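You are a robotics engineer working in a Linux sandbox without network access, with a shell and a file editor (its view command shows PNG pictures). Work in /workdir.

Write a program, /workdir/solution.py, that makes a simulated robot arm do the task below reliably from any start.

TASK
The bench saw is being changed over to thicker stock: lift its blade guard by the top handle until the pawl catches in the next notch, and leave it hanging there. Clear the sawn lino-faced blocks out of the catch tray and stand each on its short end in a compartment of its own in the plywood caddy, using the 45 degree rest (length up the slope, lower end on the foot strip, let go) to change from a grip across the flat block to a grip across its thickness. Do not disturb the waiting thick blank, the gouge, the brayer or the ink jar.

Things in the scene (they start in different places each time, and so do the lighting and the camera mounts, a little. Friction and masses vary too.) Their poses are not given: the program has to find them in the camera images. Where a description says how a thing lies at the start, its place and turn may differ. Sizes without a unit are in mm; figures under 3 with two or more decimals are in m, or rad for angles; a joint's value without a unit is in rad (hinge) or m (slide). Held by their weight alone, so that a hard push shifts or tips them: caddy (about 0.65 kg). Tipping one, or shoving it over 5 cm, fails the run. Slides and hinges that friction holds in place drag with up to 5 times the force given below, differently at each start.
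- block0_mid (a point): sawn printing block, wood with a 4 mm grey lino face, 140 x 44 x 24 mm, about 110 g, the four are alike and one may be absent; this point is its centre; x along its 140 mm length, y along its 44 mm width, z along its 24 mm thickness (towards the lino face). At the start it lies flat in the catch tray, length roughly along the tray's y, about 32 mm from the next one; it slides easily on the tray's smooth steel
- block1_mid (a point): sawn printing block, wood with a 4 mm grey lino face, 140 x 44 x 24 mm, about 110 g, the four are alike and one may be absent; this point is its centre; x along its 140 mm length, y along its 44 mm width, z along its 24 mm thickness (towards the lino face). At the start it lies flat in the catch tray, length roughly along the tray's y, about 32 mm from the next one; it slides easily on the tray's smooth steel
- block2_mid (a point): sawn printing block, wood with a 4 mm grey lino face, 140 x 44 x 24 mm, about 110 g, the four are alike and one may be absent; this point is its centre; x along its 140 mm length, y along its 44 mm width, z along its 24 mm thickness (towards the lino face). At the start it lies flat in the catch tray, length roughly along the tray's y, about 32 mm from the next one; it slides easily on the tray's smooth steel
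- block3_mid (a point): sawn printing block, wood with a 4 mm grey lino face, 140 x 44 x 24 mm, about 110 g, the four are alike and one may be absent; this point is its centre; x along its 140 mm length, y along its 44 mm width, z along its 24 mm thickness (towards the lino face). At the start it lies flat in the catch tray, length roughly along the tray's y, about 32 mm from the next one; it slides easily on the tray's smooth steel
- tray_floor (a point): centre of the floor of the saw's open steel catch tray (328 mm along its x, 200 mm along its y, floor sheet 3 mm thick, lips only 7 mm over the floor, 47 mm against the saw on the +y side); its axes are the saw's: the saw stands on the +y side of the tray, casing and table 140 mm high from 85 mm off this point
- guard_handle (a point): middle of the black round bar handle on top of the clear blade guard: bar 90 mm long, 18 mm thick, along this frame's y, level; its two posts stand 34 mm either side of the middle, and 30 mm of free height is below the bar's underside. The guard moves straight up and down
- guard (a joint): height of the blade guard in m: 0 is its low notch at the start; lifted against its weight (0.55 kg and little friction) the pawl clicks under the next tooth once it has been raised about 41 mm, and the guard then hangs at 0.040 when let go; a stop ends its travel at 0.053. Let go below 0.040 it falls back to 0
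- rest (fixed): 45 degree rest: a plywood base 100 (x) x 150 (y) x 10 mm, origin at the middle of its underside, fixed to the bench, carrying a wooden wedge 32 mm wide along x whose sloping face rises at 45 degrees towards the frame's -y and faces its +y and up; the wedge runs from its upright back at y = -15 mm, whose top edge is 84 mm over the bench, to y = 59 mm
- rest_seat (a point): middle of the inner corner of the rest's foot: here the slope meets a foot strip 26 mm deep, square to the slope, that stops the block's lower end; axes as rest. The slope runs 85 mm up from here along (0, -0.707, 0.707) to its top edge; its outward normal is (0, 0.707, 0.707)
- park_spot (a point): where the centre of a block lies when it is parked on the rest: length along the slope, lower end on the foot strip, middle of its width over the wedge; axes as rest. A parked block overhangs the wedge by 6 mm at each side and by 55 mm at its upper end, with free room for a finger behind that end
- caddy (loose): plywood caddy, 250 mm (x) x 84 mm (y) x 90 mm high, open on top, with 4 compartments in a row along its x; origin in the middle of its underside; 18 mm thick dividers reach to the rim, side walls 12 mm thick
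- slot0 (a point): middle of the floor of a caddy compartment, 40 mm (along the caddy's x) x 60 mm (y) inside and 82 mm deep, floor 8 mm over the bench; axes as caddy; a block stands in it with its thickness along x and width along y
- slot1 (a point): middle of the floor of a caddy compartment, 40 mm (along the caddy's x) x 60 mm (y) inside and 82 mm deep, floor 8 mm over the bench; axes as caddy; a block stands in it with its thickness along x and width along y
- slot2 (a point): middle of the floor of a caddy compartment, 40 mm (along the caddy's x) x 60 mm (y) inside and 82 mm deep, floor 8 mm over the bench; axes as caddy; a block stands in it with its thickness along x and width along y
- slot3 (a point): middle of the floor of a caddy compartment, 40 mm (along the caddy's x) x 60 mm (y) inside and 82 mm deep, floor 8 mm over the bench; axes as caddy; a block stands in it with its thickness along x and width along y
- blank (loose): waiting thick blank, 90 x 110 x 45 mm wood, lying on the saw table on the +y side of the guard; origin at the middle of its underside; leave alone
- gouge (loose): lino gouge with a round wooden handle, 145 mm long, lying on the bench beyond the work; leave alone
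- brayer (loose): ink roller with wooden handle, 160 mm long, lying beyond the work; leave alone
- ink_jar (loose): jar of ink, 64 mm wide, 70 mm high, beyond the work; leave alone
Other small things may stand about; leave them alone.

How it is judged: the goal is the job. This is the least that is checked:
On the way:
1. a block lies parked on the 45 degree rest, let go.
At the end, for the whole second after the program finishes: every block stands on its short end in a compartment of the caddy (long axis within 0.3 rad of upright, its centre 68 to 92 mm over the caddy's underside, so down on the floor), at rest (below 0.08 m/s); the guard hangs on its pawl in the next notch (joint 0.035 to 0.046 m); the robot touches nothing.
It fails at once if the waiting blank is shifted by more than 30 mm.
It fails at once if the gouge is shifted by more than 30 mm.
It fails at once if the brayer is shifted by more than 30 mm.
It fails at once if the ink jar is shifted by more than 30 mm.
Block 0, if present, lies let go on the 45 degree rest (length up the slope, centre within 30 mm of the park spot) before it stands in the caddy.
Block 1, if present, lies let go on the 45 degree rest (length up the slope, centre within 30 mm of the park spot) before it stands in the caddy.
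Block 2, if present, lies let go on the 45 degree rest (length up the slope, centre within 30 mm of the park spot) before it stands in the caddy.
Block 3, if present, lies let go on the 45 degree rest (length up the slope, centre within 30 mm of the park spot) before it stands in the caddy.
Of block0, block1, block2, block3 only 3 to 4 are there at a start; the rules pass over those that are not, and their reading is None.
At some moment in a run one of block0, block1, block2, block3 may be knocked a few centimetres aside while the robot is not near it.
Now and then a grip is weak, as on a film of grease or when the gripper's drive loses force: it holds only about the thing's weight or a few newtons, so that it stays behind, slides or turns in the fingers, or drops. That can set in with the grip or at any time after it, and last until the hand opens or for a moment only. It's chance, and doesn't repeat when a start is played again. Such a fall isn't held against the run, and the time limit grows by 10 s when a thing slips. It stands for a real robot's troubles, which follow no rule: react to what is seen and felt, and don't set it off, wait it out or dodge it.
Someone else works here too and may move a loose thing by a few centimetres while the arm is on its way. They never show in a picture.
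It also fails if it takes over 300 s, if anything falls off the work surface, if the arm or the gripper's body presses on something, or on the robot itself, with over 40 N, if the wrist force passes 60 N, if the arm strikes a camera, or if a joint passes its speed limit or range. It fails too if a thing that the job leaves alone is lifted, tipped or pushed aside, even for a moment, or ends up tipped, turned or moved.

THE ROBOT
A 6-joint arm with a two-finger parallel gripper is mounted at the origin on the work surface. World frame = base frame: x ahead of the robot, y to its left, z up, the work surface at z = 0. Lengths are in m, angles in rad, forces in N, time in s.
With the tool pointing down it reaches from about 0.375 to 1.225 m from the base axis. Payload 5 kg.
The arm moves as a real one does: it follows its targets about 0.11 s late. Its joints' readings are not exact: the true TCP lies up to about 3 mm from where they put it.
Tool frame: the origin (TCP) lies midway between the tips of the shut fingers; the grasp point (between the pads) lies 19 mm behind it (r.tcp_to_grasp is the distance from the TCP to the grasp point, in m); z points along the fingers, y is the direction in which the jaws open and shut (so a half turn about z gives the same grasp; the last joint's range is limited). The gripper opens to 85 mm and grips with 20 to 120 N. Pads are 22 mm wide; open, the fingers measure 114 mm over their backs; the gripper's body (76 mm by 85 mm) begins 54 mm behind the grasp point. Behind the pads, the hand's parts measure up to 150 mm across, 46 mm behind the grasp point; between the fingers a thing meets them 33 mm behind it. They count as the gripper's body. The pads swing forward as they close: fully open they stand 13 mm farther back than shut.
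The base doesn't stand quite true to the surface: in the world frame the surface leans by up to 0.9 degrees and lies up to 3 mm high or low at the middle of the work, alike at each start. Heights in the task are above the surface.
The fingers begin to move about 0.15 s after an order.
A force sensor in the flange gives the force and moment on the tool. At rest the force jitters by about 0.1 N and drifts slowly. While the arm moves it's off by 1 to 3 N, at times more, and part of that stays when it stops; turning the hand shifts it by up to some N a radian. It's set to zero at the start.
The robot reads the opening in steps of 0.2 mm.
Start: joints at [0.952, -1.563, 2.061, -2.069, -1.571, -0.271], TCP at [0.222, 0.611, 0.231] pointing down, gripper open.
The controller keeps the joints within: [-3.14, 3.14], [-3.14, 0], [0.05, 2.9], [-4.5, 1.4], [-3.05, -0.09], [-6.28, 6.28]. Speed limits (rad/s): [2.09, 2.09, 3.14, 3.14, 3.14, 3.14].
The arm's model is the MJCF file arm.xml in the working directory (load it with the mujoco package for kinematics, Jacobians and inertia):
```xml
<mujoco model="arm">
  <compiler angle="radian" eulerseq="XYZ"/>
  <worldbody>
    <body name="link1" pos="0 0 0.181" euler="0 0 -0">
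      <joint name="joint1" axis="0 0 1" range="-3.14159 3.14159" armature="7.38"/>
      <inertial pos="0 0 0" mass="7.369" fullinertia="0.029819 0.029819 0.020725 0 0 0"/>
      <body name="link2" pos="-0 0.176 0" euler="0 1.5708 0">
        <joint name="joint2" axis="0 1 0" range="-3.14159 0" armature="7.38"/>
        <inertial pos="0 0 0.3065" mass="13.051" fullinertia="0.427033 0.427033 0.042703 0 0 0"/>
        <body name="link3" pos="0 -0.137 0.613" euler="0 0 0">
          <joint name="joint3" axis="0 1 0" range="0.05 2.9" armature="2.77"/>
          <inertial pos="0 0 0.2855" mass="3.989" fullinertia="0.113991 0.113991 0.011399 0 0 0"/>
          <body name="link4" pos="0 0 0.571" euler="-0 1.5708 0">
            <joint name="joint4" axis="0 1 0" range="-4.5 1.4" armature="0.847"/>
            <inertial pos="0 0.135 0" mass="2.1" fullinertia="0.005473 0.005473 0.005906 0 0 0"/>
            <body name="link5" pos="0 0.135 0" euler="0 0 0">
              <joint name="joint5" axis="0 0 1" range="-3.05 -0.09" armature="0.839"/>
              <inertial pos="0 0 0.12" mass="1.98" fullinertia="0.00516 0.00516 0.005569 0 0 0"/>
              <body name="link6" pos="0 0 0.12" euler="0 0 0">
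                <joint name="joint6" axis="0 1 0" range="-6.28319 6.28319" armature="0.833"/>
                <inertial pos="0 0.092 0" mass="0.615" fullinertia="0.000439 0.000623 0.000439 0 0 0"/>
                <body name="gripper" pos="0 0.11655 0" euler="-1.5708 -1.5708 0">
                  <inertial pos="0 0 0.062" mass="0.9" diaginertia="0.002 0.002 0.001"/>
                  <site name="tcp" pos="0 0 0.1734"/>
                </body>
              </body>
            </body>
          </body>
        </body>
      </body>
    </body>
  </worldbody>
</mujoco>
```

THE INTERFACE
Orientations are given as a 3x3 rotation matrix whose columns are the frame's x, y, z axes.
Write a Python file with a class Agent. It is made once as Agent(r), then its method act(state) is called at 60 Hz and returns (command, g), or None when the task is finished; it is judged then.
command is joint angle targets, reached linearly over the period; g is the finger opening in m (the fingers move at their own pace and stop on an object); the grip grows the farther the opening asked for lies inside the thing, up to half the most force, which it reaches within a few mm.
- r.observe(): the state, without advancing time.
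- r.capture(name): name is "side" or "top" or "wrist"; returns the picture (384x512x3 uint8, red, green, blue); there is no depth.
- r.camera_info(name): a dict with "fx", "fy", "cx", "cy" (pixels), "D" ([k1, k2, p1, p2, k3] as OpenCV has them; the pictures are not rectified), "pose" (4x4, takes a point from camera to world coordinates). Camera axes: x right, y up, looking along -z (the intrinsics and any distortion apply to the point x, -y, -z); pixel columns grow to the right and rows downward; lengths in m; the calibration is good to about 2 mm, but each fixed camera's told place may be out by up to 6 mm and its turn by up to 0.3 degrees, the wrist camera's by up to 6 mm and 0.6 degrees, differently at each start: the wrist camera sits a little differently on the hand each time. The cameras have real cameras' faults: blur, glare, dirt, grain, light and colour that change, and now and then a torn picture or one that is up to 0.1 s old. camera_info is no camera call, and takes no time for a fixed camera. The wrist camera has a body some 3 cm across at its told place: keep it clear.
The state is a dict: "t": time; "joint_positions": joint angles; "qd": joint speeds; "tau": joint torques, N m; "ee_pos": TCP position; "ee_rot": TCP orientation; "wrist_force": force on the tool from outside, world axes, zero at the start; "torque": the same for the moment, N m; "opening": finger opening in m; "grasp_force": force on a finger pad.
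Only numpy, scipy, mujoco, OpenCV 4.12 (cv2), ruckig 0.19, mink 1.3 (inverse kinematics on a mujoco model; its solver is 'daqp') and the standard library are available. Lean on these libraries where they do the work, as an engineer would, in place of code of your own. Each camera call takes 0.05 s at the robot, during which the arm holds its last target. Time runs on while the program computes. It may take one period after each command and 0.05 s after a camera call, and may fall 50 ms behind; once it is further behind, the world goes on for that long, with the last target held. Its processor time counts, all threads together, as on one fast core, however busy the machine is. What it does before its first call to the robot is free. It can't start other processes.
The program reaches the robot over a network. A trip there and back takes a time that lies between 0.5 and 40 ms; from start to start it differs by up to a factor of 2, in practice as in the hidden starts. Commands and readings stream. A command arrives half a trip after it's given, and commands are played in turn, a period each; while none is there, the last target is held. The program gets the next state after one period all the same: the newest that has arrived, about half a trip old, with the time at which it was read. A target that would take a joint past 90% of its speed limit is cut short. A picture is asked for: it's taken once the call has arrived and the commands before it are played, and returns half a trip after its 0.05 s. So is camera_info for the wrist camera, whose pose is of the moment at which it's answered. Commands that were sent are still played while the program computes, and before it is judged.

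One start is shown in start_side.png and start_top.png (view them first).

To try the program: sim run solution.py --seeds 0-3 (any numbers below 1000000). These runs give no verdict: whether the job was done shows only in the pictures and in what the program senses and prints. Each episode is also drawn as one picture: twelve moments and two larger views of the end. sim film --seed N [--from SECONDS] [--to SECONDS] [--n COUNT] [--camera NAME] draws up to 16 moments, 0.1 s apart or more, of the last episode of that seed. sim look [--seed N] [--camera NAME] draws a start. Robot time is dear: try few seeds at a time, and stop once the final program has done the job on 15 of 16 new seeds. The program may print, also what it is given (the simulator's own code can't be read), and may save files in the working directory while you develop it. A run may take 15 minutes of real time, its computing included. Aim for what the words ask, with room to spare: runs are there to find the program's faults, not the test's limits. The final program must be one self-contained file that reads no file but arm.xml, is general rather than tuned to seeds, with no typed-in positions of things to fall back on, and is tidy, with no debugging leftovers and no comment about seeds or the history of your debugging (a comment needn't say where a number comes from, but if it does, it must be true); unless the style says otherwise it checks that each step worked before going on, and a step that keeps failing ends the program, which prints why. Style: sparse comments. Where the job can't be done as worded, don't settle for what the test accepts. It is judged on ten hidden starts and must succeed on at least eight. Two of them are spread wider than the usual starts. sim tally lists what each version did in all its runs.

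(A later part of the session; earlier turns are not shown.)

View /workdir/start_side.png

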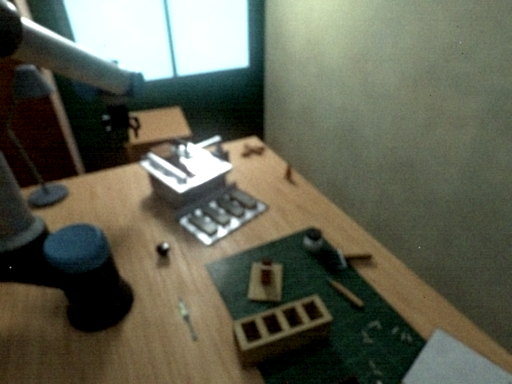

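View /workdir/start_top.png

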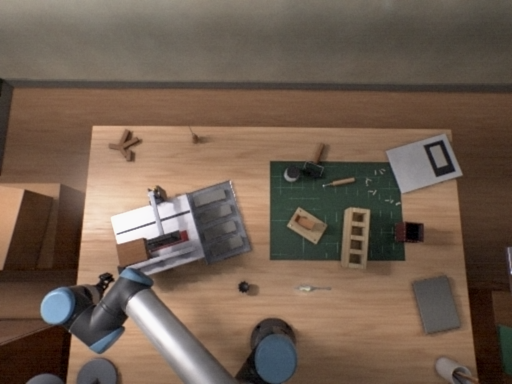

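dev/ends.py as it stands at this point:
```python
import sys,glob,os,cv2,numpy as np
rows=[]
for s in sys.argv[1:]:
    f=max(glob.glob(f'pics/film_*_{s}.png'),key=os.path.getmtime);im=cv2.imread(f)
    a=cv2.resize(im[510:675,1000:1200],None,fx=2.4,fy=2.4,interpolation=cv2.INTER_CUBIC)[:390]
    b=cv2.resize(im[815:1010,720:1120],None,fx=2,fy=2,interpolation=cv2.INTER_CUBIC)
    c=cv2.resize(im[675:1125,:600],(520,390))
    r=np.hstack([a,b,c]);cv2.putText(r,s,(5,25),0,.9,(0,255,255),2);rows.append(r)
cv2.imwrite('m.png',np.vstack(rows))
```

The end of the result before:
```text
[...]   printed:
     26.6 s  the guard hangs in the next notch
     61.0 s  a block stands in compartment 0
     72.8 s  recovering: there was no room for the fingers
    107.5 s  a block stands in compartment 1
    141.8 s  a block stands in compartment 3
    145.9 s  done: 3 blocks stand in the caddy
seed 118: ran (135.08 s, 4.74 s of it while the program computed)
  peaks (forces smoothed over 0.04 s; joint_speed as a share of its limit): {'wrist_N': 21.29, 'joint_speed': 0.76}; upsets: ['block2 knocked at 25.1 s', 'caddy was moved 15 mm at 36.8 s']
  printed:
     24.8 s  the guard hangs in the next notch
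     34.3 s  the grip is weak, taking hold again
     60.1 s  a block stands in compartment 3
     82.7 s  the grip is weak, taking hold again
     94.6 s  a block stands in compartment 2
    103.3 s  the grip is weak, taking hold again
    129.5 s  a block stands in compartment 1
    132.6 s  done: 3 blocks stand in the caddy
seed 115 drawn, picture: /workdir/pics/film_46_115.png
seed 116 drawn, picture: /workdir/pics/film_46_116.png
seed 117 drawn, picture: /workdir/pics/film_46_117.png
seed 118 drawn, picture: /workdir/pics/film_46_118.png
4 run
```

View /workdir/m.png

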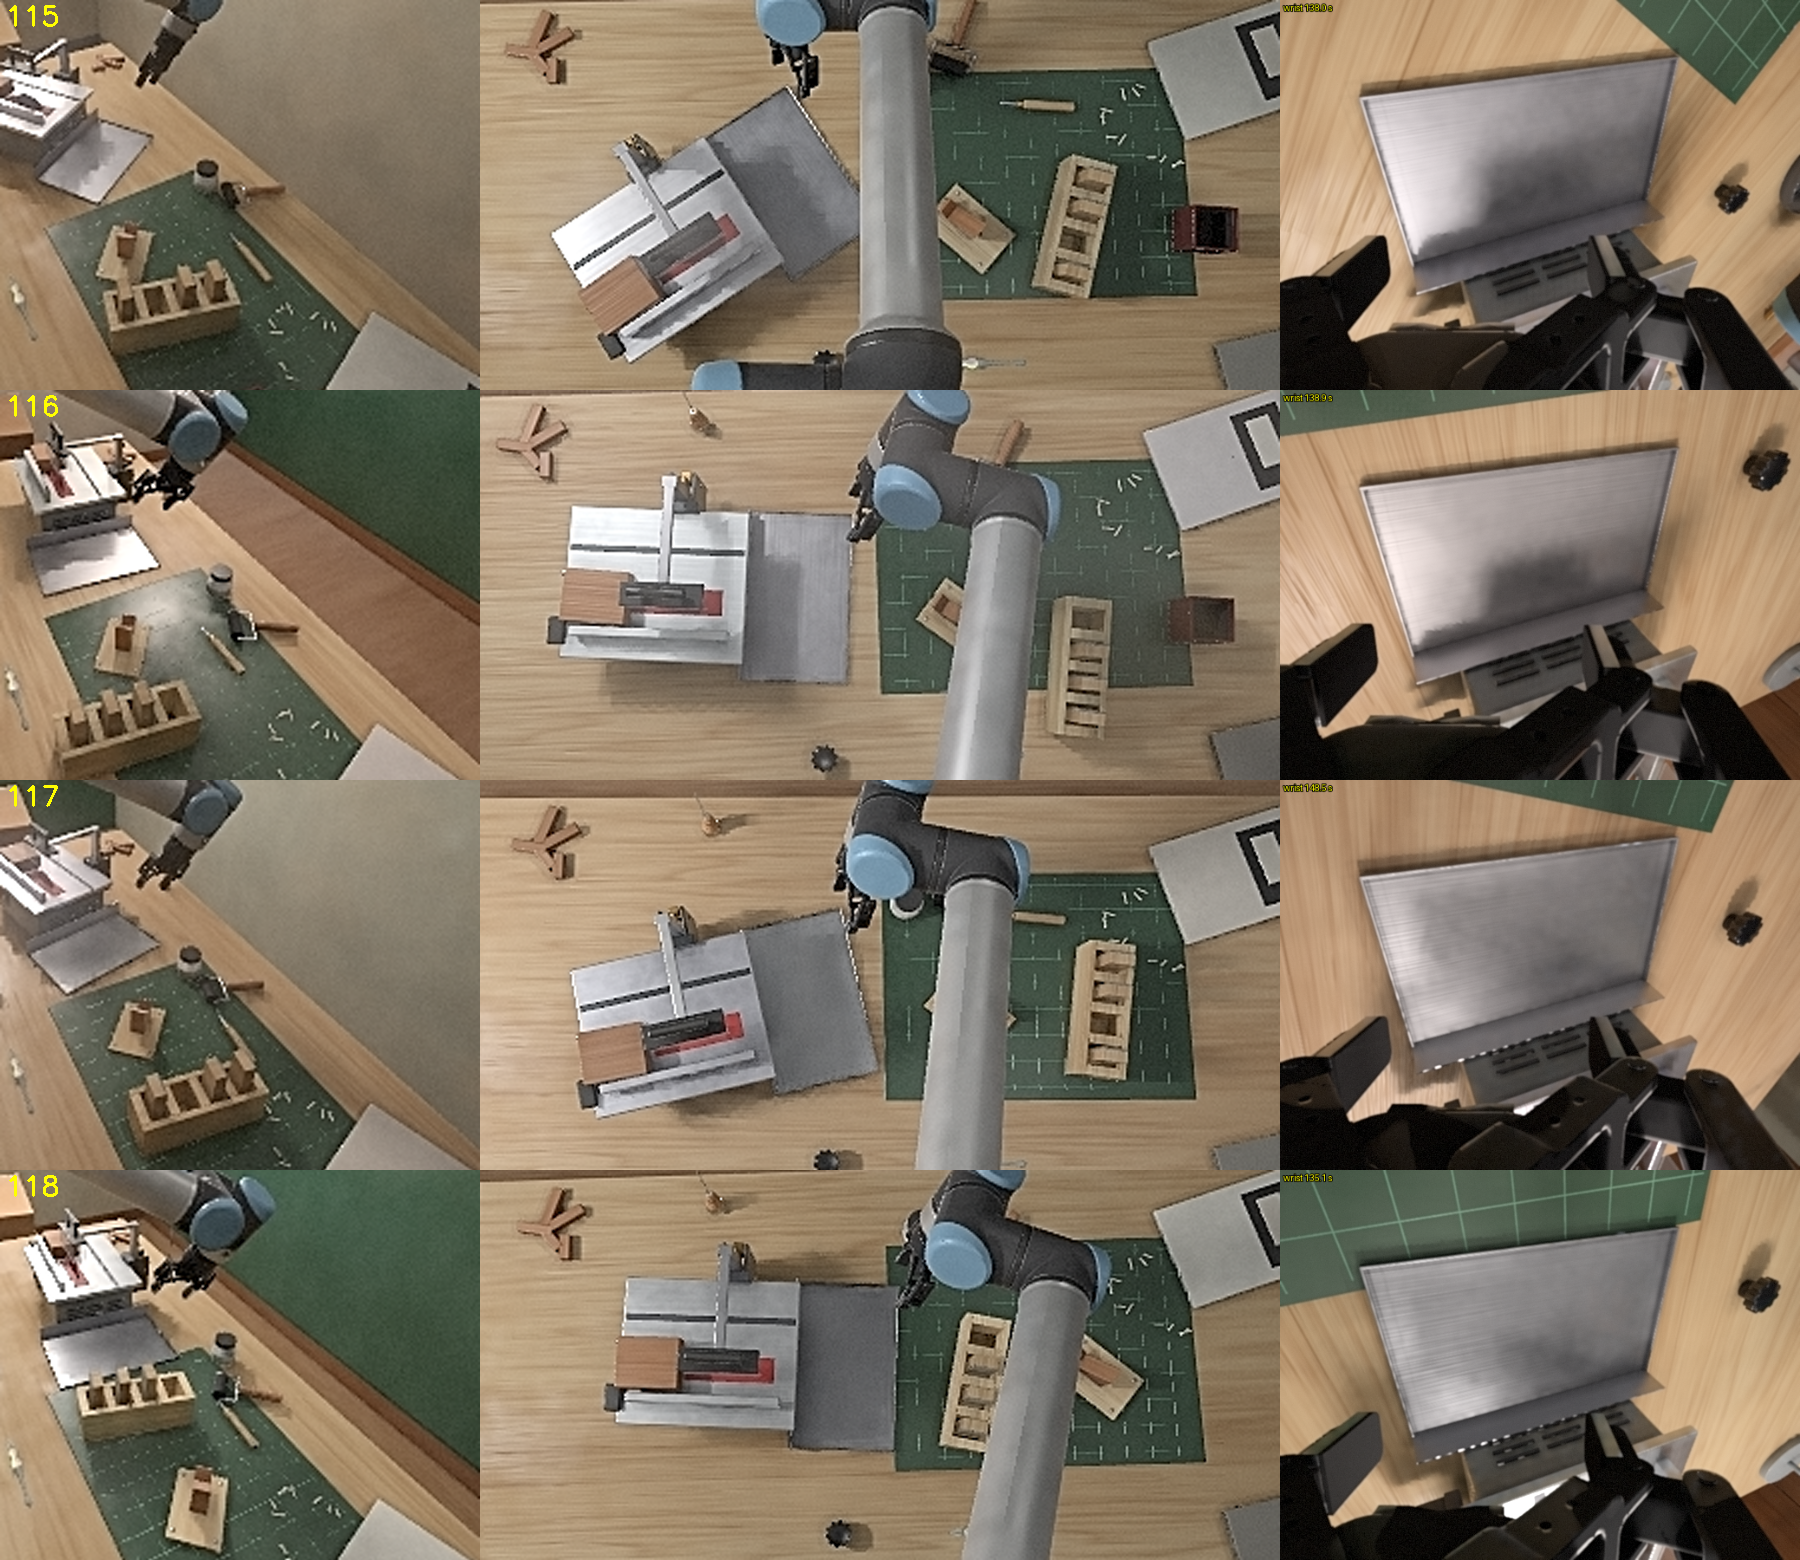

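```bash
cd /workdir/ && sim run solution.py --seeds 119-123 2>&1 | tail -80; python3 dev/ends.py 119 120 121 122 123; python3 - <<'E'
import glob,os,cv2,numpy as np
t=[]
for s in range(108,124):
    im=cv2.imread(max(glob.glob(f'pics/film_*_{s}.png'),key=os.path.getmtime))
    a=cv2.resize(im[70:175,85:215],None,fx=3.6,fy=3.6,interpolation=cv2.INTER_CUBIC);cv2.putText(a,str(s),(5,25),0,.9,(0,255,255),2);t.append(a)
cv2.imwrite('m2.png',np.vstack([np.hstack(t[i:i+4]) for i in range(0,16,4)]))
E
```

View /workdir/m.png

View /workdir/m2.png

```text
seed 119: ran (137.57 s, 4.62 s of it while the program computed)
  peaks (forces smoothed over 0.04 s; joint_speed as a share of its limit): {'wrist_N': 19.26, 'joint_speed': 0.76}; upsets: ['block1 knocked at 41.6 s', 'caddy was moved 27 mm at 41.9 s']
  printed:
     26.6 s  the guard hangs in the next notch
     35.9 s  the grip is weak, taking hold again
     62.0 s  a block stands in compartment 3
     96.7 s  a block stands in compartment 2
    131.1 s  a block stands in compartment 1
    135.2 s  done: 3 blocks stand in the caddy
seed 120: ran (166.89 s, 4.97 s of it while the program computed)
  peaks (forces smoothed over 0.04 s; joint_speed as a share of its limit): {'wrist_N': 18.89, 'joint_speed': 0.76}
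  printed:
     28.0 s  the guard hangs in the next notch
     62.6 s  a block stands in compartment 0
     96.9 s  a block stands in compartment 1
    131.2 s  a block stands in compartment 2
    165.4 s  a block stands in compartment 3
    165.4 s  done: 4 blocks stand in the caddy
seed 121: ran (138.29 s, 4.64 s of it while the program computed)
  peaks (forces smoothed over 0.04 s; joint_speed as a share of its limit): {'wrist_N': 13.2, 'joint_speed': 0.76}; upsets: ['caddy was moved 15 mm at 39.4 s', 'block1 knocked at 62.5 s']
  printed:
     28.3 s  the guard hangs in the next notch
     63.1 s  a block stands in compartment 3
     96.6 s  a block stands in compartment 2
    105.3 s  the grip is weak, taking hold again
    132.4 s  a block stands in compartment 0
    135.7 s  done: 3 blocks stand in the caddy
seed 122: ran (165.96 s, 4.76 s of it while the program computed)
  peaks (forces smoothed over 0.04 s; joint_speed as a share of its limit): {'wrist_N': 21.76, 'joint_speed': 0.76}; upsets: ['block3 knocked at 61.1 s']
  printed:
     25.0 s  the guard hangs in the next notch
     60.0 s  a block stands in compartment 3
     95.7 s  a block stands in compartment 2
    130.1 s  a block stands in compartment 1
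    164.5 s  a block stands in compartment 0
    164.5 s  done: 4 blocks stand in the caddy
seed 123: ran (166.04 s, 5.34 s of it while the program computed)
  peaks (forces smoothed over 0.04 s; joint_speed as a share of its limit): {'wrist_N': 16.28, 'joint_speed': 0.76}; upsets: ['caddy was moved 18 mm at 5.7 s', 'block3 knocked at 61.5 s']
  printed:
     26.3 s  the guard hangs in the next notch
     60.7 s  a block stands in compartment 0
     84.4 s  the grip is weak, taking hold again
     96.3 s  a block stands in compartment 3
    130.2 s  a block stands in compartment 1
    164.6 s  a block stands in compartment 2
    164.6 s  done: 4 blocks stand in the caddy
seed 119 drawn, picture: /workdir/pics/film_51_119.png
seed 120 drawn, picture: /workdir/pics/film_51_120.png
seed 121 drawn, picture: /workdir/pics/film_51_121.png
seed 122 drawn, picture: /workdir/pics/film_51_122.png
seed 123 drawn, picture: /workdir/pics/film_51_123.png
5 run
```

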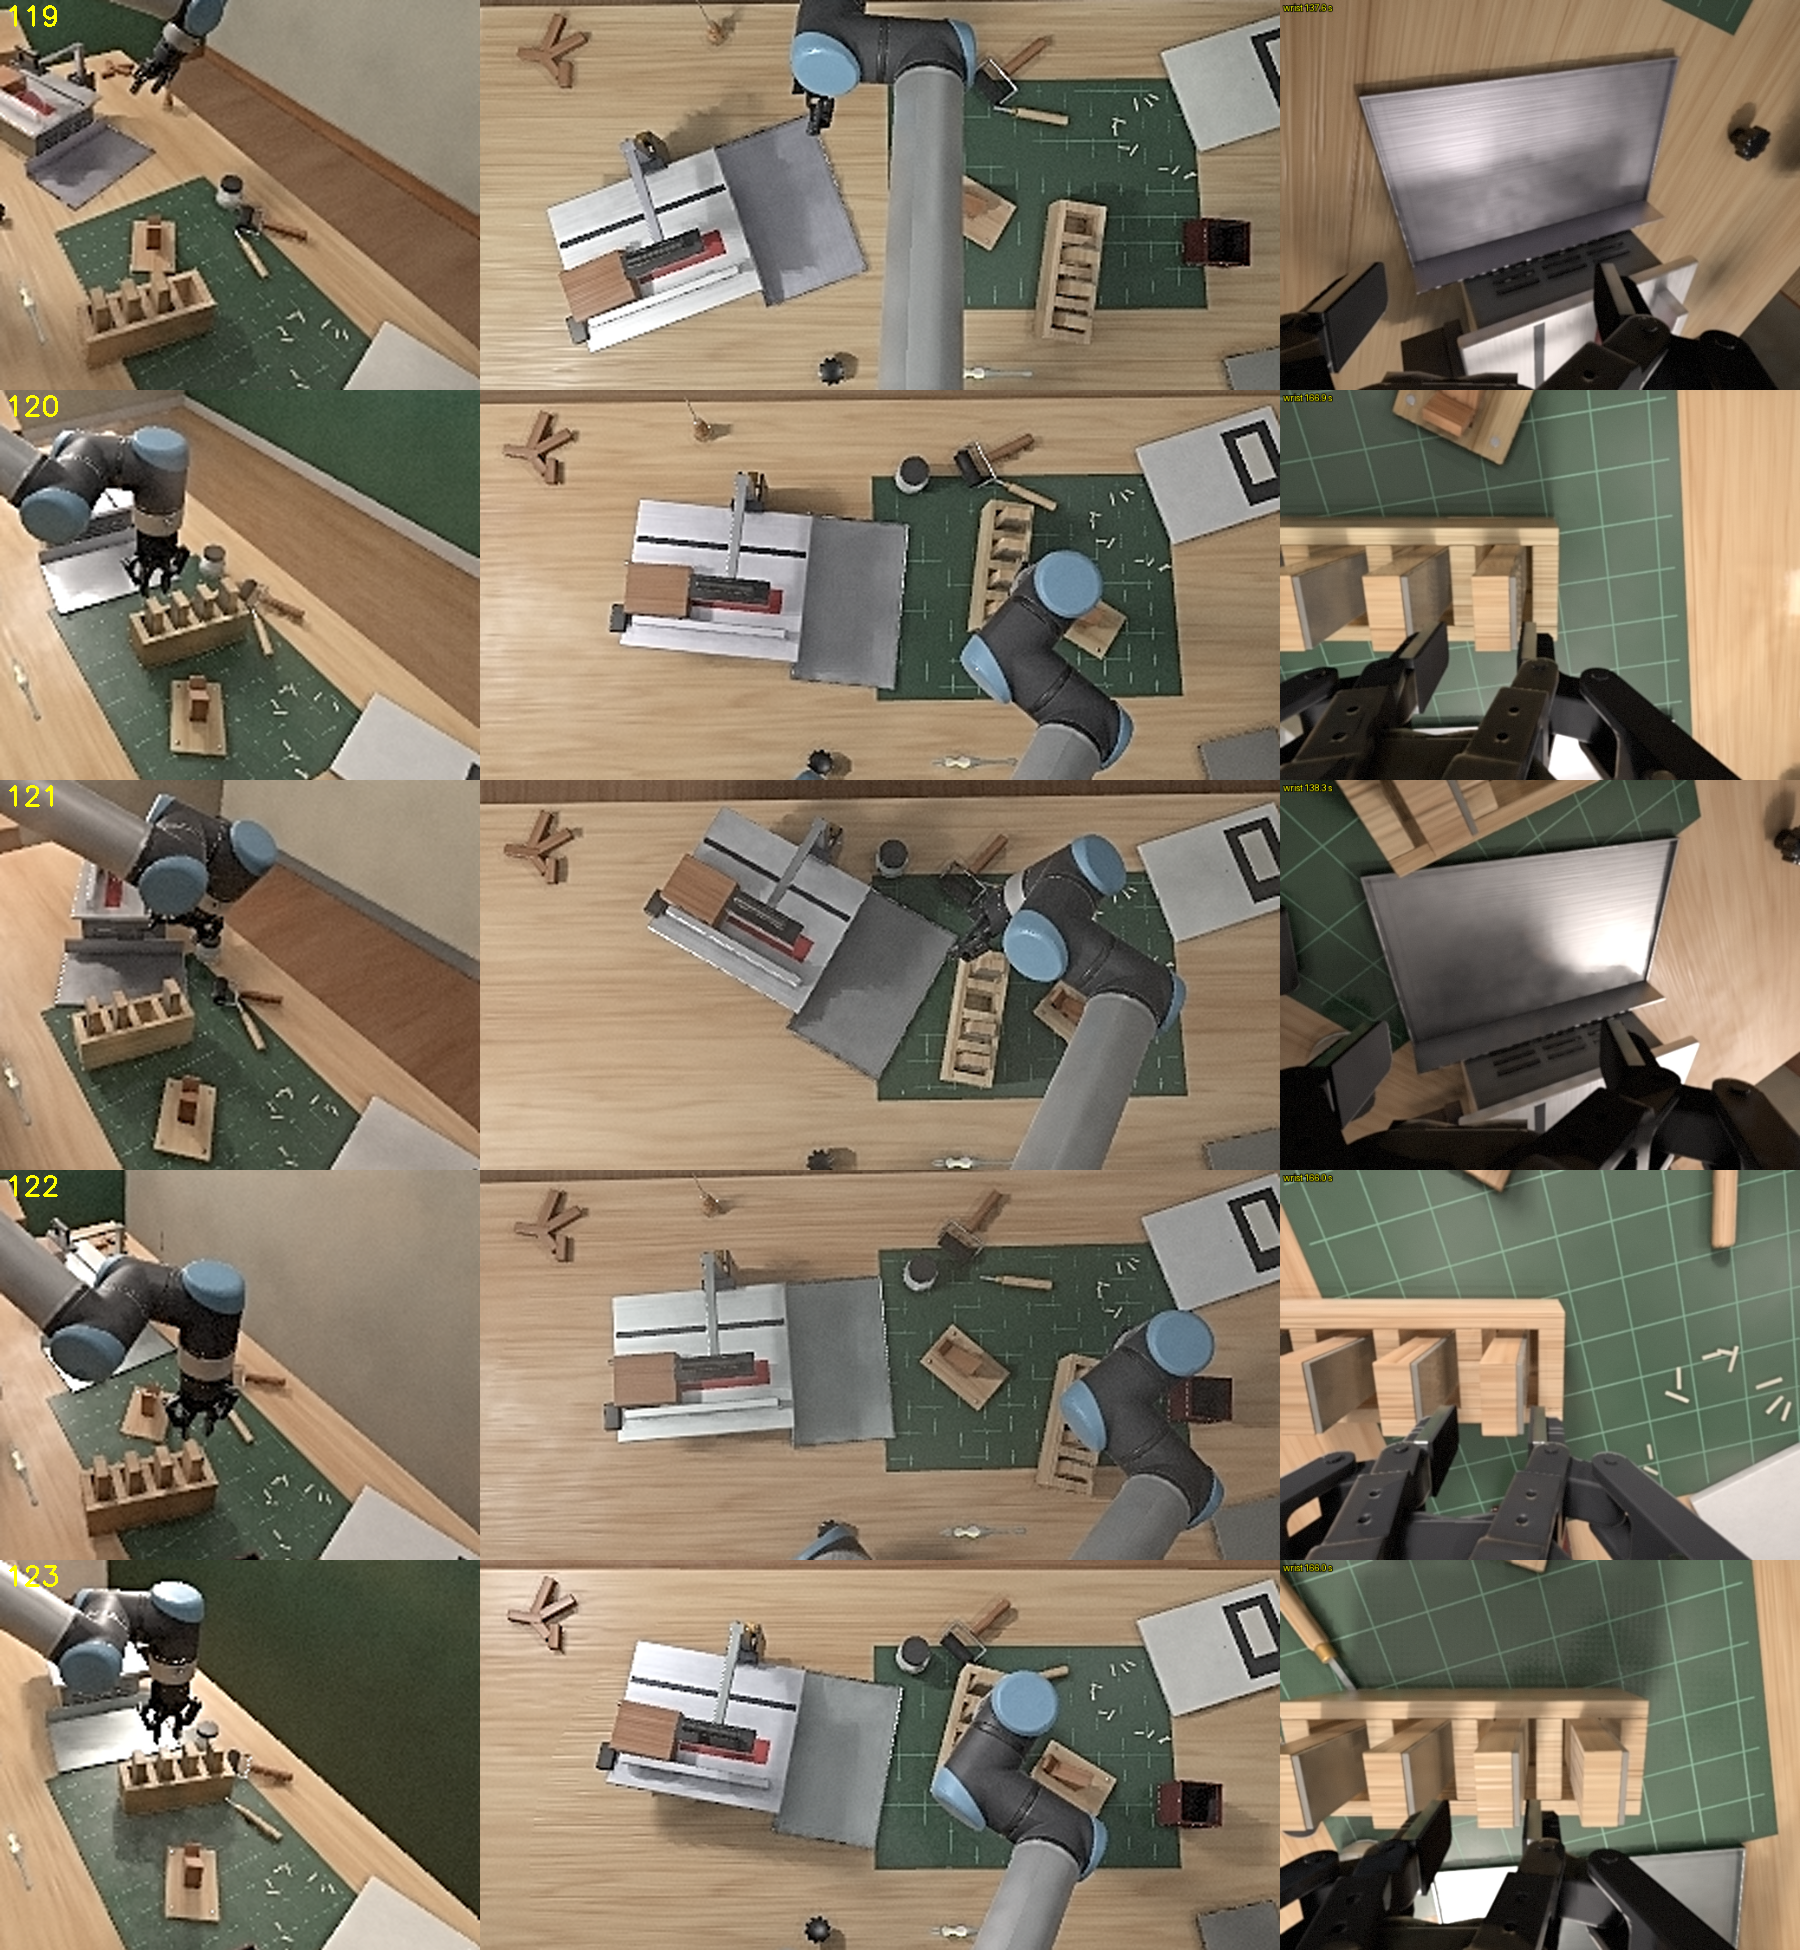

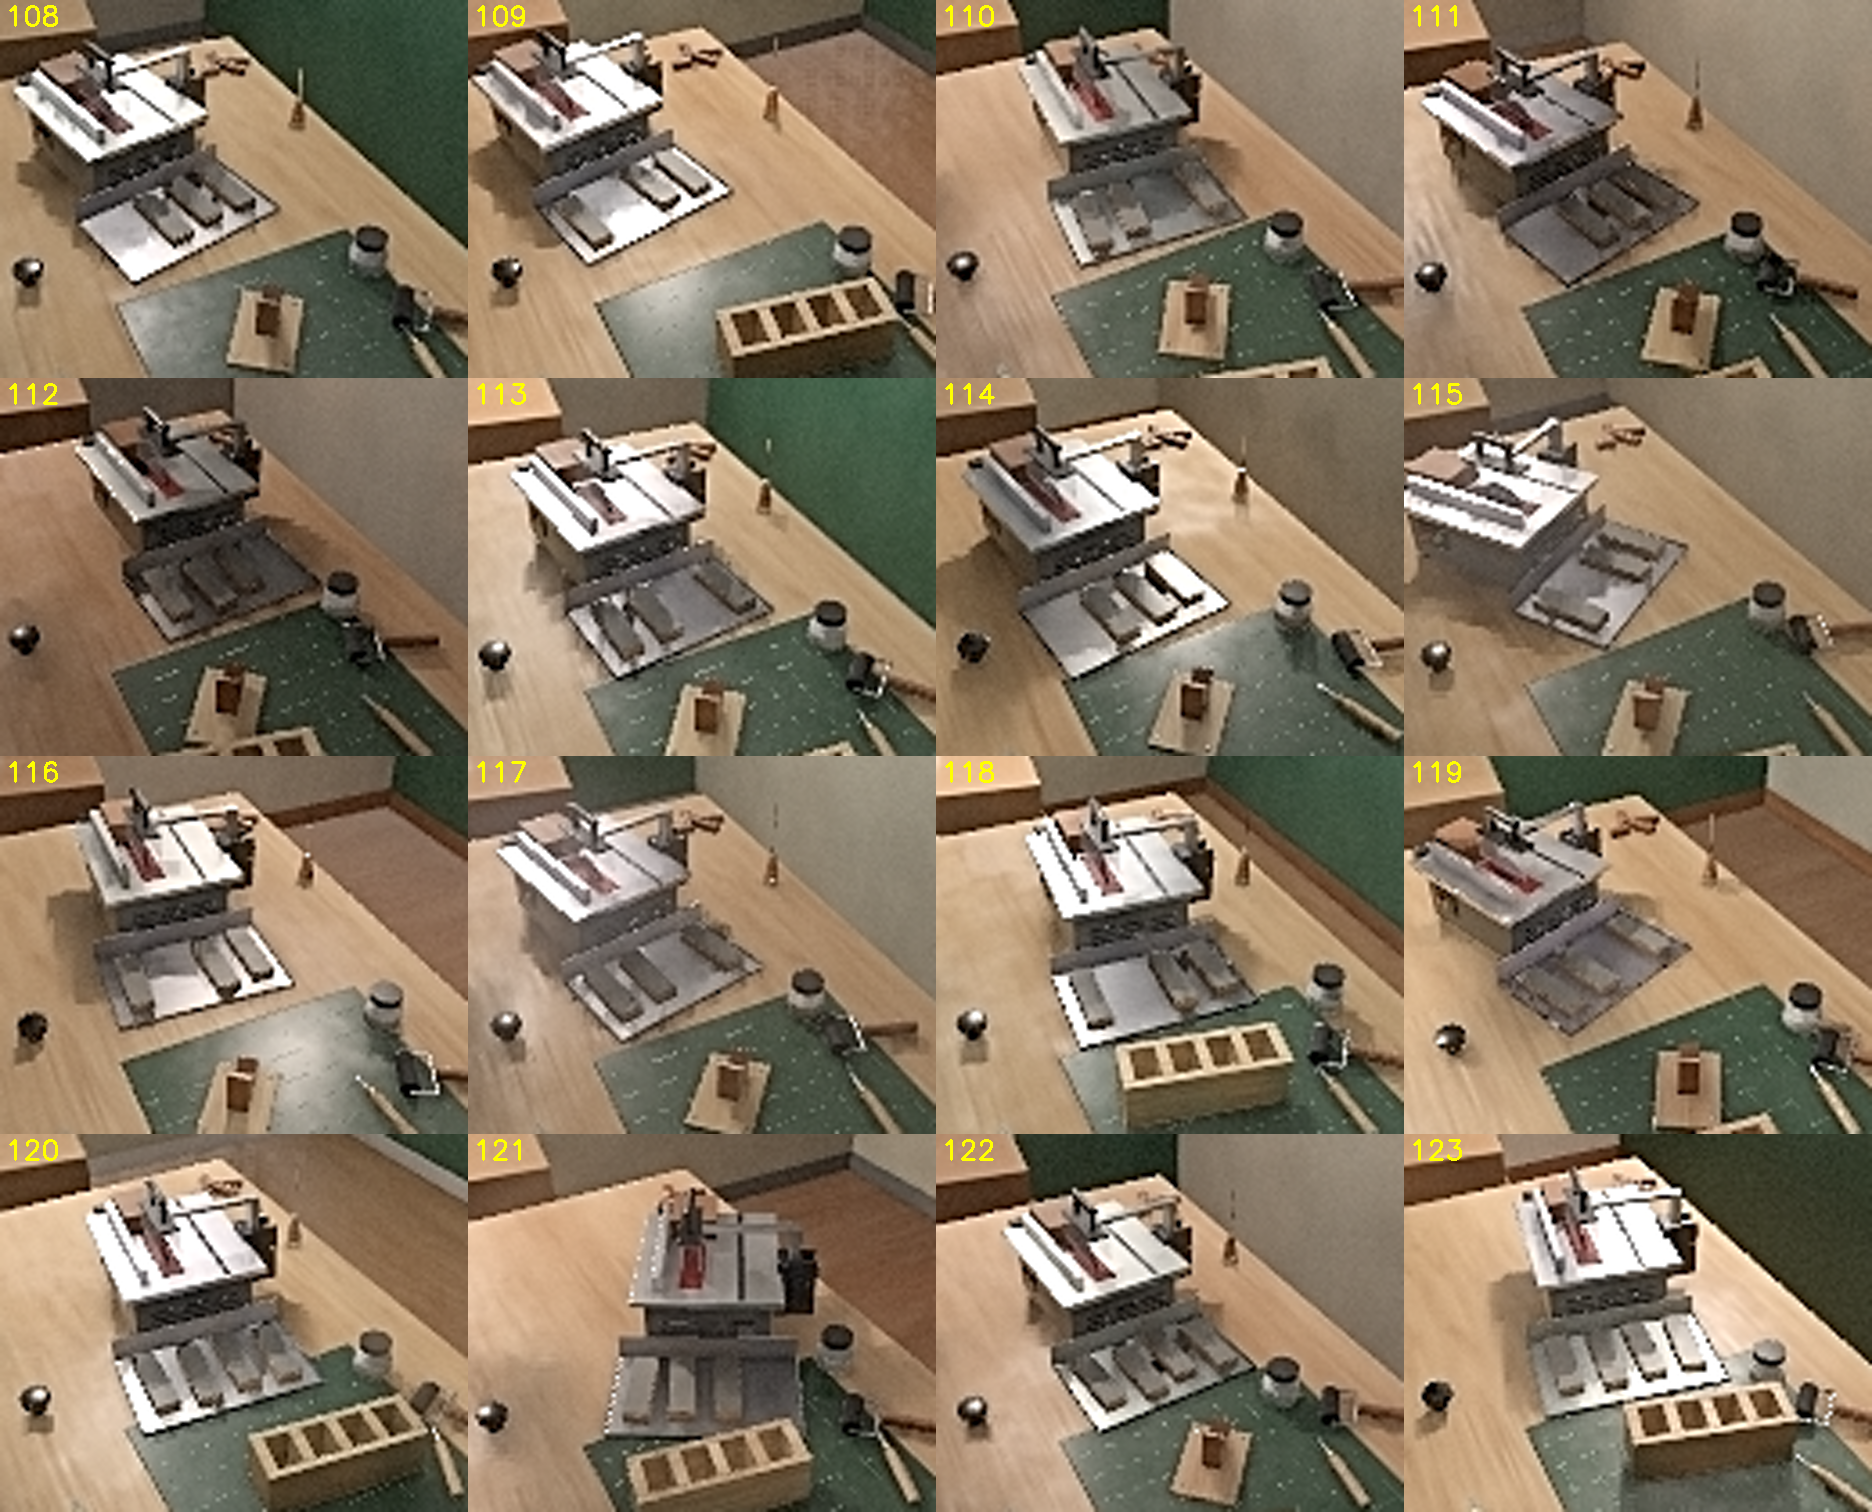

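```bash
cd /workdir/ && python3 - <<'E'
import glob,os,cv2,numpy as np
t=[]
for s in range(108,124):
    im=cv2.imread(max(glob.glob(f'pics/film_*_{s}.png'),key=os.path.getmtime))
    a=im[70:200,85:240];b=im[450+70:450+200,900+85:900+240]
    a=cv2.resize(np.hstack([a,b]),None,fx=2.1,fy=2.1,interpolation=cv2.INTER_CUBIC);cv2.putText(a,str(s),(5,25),0,.9,(0,255,255),2);t.append(a)
t+=[t[0]*0]*2
cv2.imwrite('m2.png',np.vstack([np.hstack(t[i:i+3]) for i in range(0,18,3)]))
E
sim tally; md5sum solution.py; wc -l solution.py; awk 'length>120' solution.py | wc -l; grep -n "open(\|print(\|seed\|pickle" solution.py
```

View /workdir/m2.png

```text
versions 1-2: 3 runs
version 3, dev/dbg.py: 1 runs, on seeds 0; peak wrist force 17 N, highest fall 0 mm, largest shift of a thing to be left alone 0 mm
version 4, dev/cap.py: 1 runs, on seeds 1; peak wrist force 0 N, highest fall 0 mm, largest shift of a thing to be left alone 0 mm
version 5, dev/dbg.py: 4 runs, on seeds 1-4; peak wrist force 88 N, highest fall 0 mm, largest shift of a thing to be left alone 0 mm
version 6, dev/dbg.py: 1 runs, on seeds 2; peak wrist force 32 N, highest fall 25 mm, largest shift of a thing to be left alone 0 mm
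version 7, dev/dbg.py: 4 runs, on seeds 5-8; peak wrist force 22 N, highest fall 37 mm, largest shift of a thing to be left alone 0 mm
version 8, dev/dbg.py: 4 runs, on seeds 5-8; peak wrist force 18 N, highest fall 133 mm, largest shift of a thing to be left alone 0 mm
version 9, dev/dbgA.py: 2 runs, on seeds 10-11; peak wrist force 39 N, highest fall 0 mm, largest shift of a thing to be left alone 0 mm
version 10, dev/dbg.py: 2 runs, on seeds 12-13; peak wrist force 25 N, highest fall 141 mm, largest shift of a thing to be left alone 0 mm
version 11, solution.py: 4 runs, on seeds 100-103; peak wrist force 24 N, highest fall 0 mm, largest shift of a thing to be left alone 0 mm
version 12, dev/dbg.py: 4 runs, on seeds 14-17; peak wrist force 22 N, highest fall 125 mm, largest shift of a thing to be left alone 0 mm
version 13, solution.py: 4 runs, on seeds 104-107; peak wrist force 31 N, highest fall 98 mm, largest shift of a thing to be left alone 0 mm
version 14, solution.py as it stands: 17 runs, on seeds 107-123; peak wrist force 31 N, highest fall 1 mm, largest shift of a thing to be left alone 0 mm
54716fed5286a5c8b43a609a8dc187ea  solution.py
1372 solution.py
0
576:        print(f"{self.state['t']:5.1f} s  {text}")
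```

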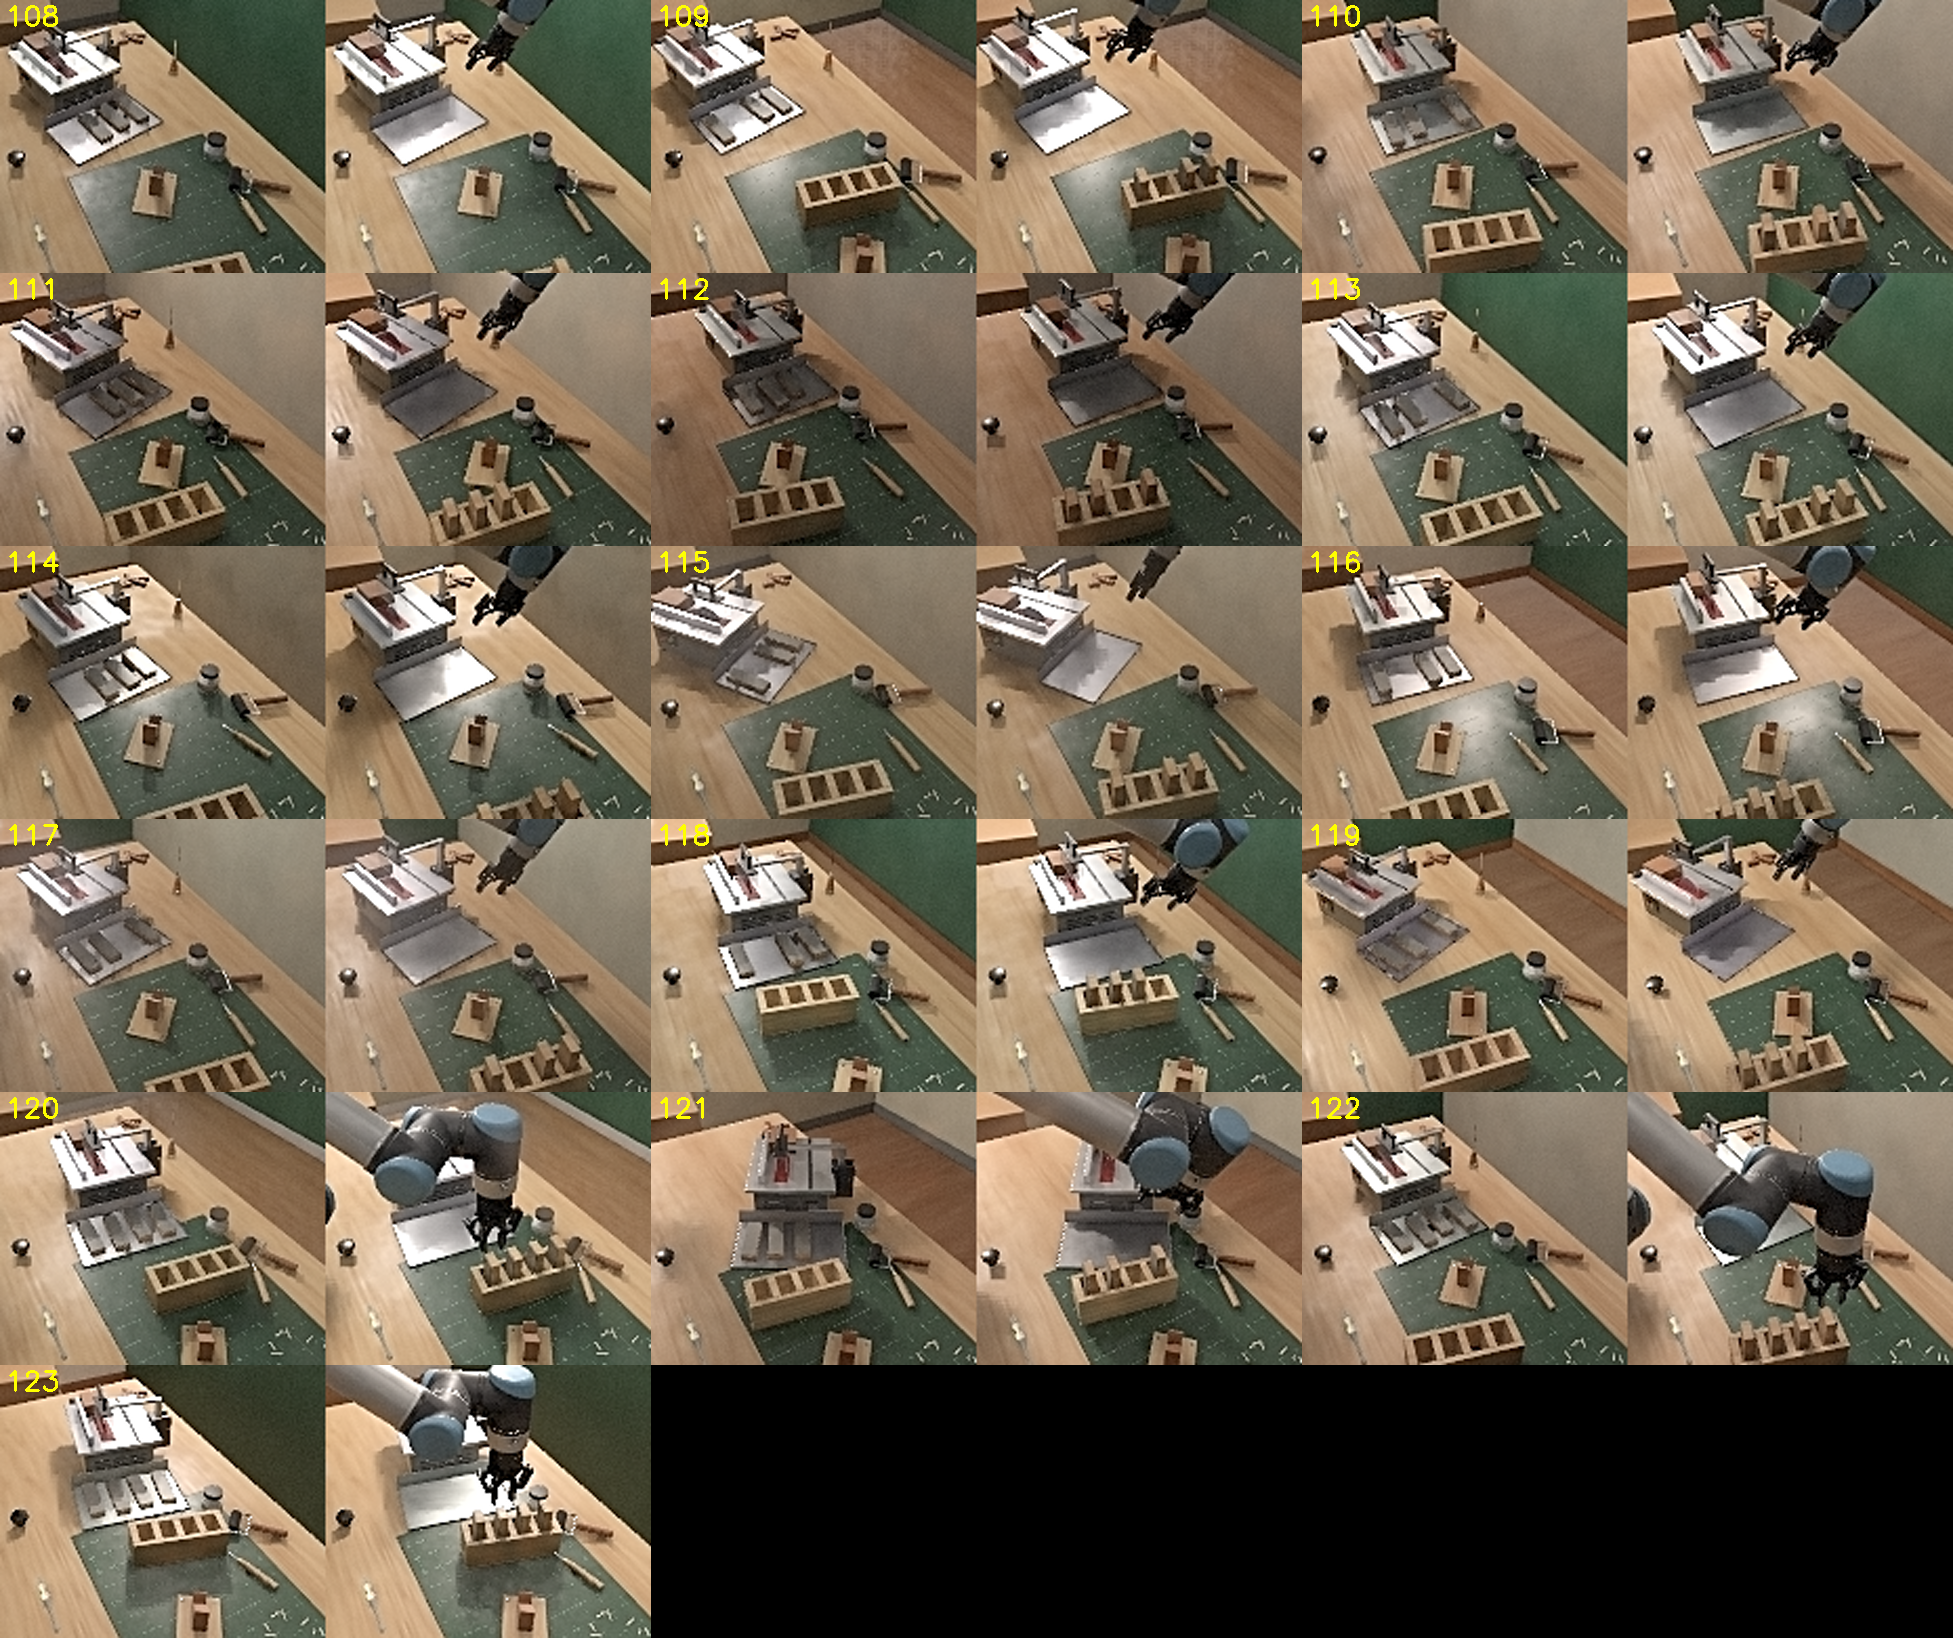

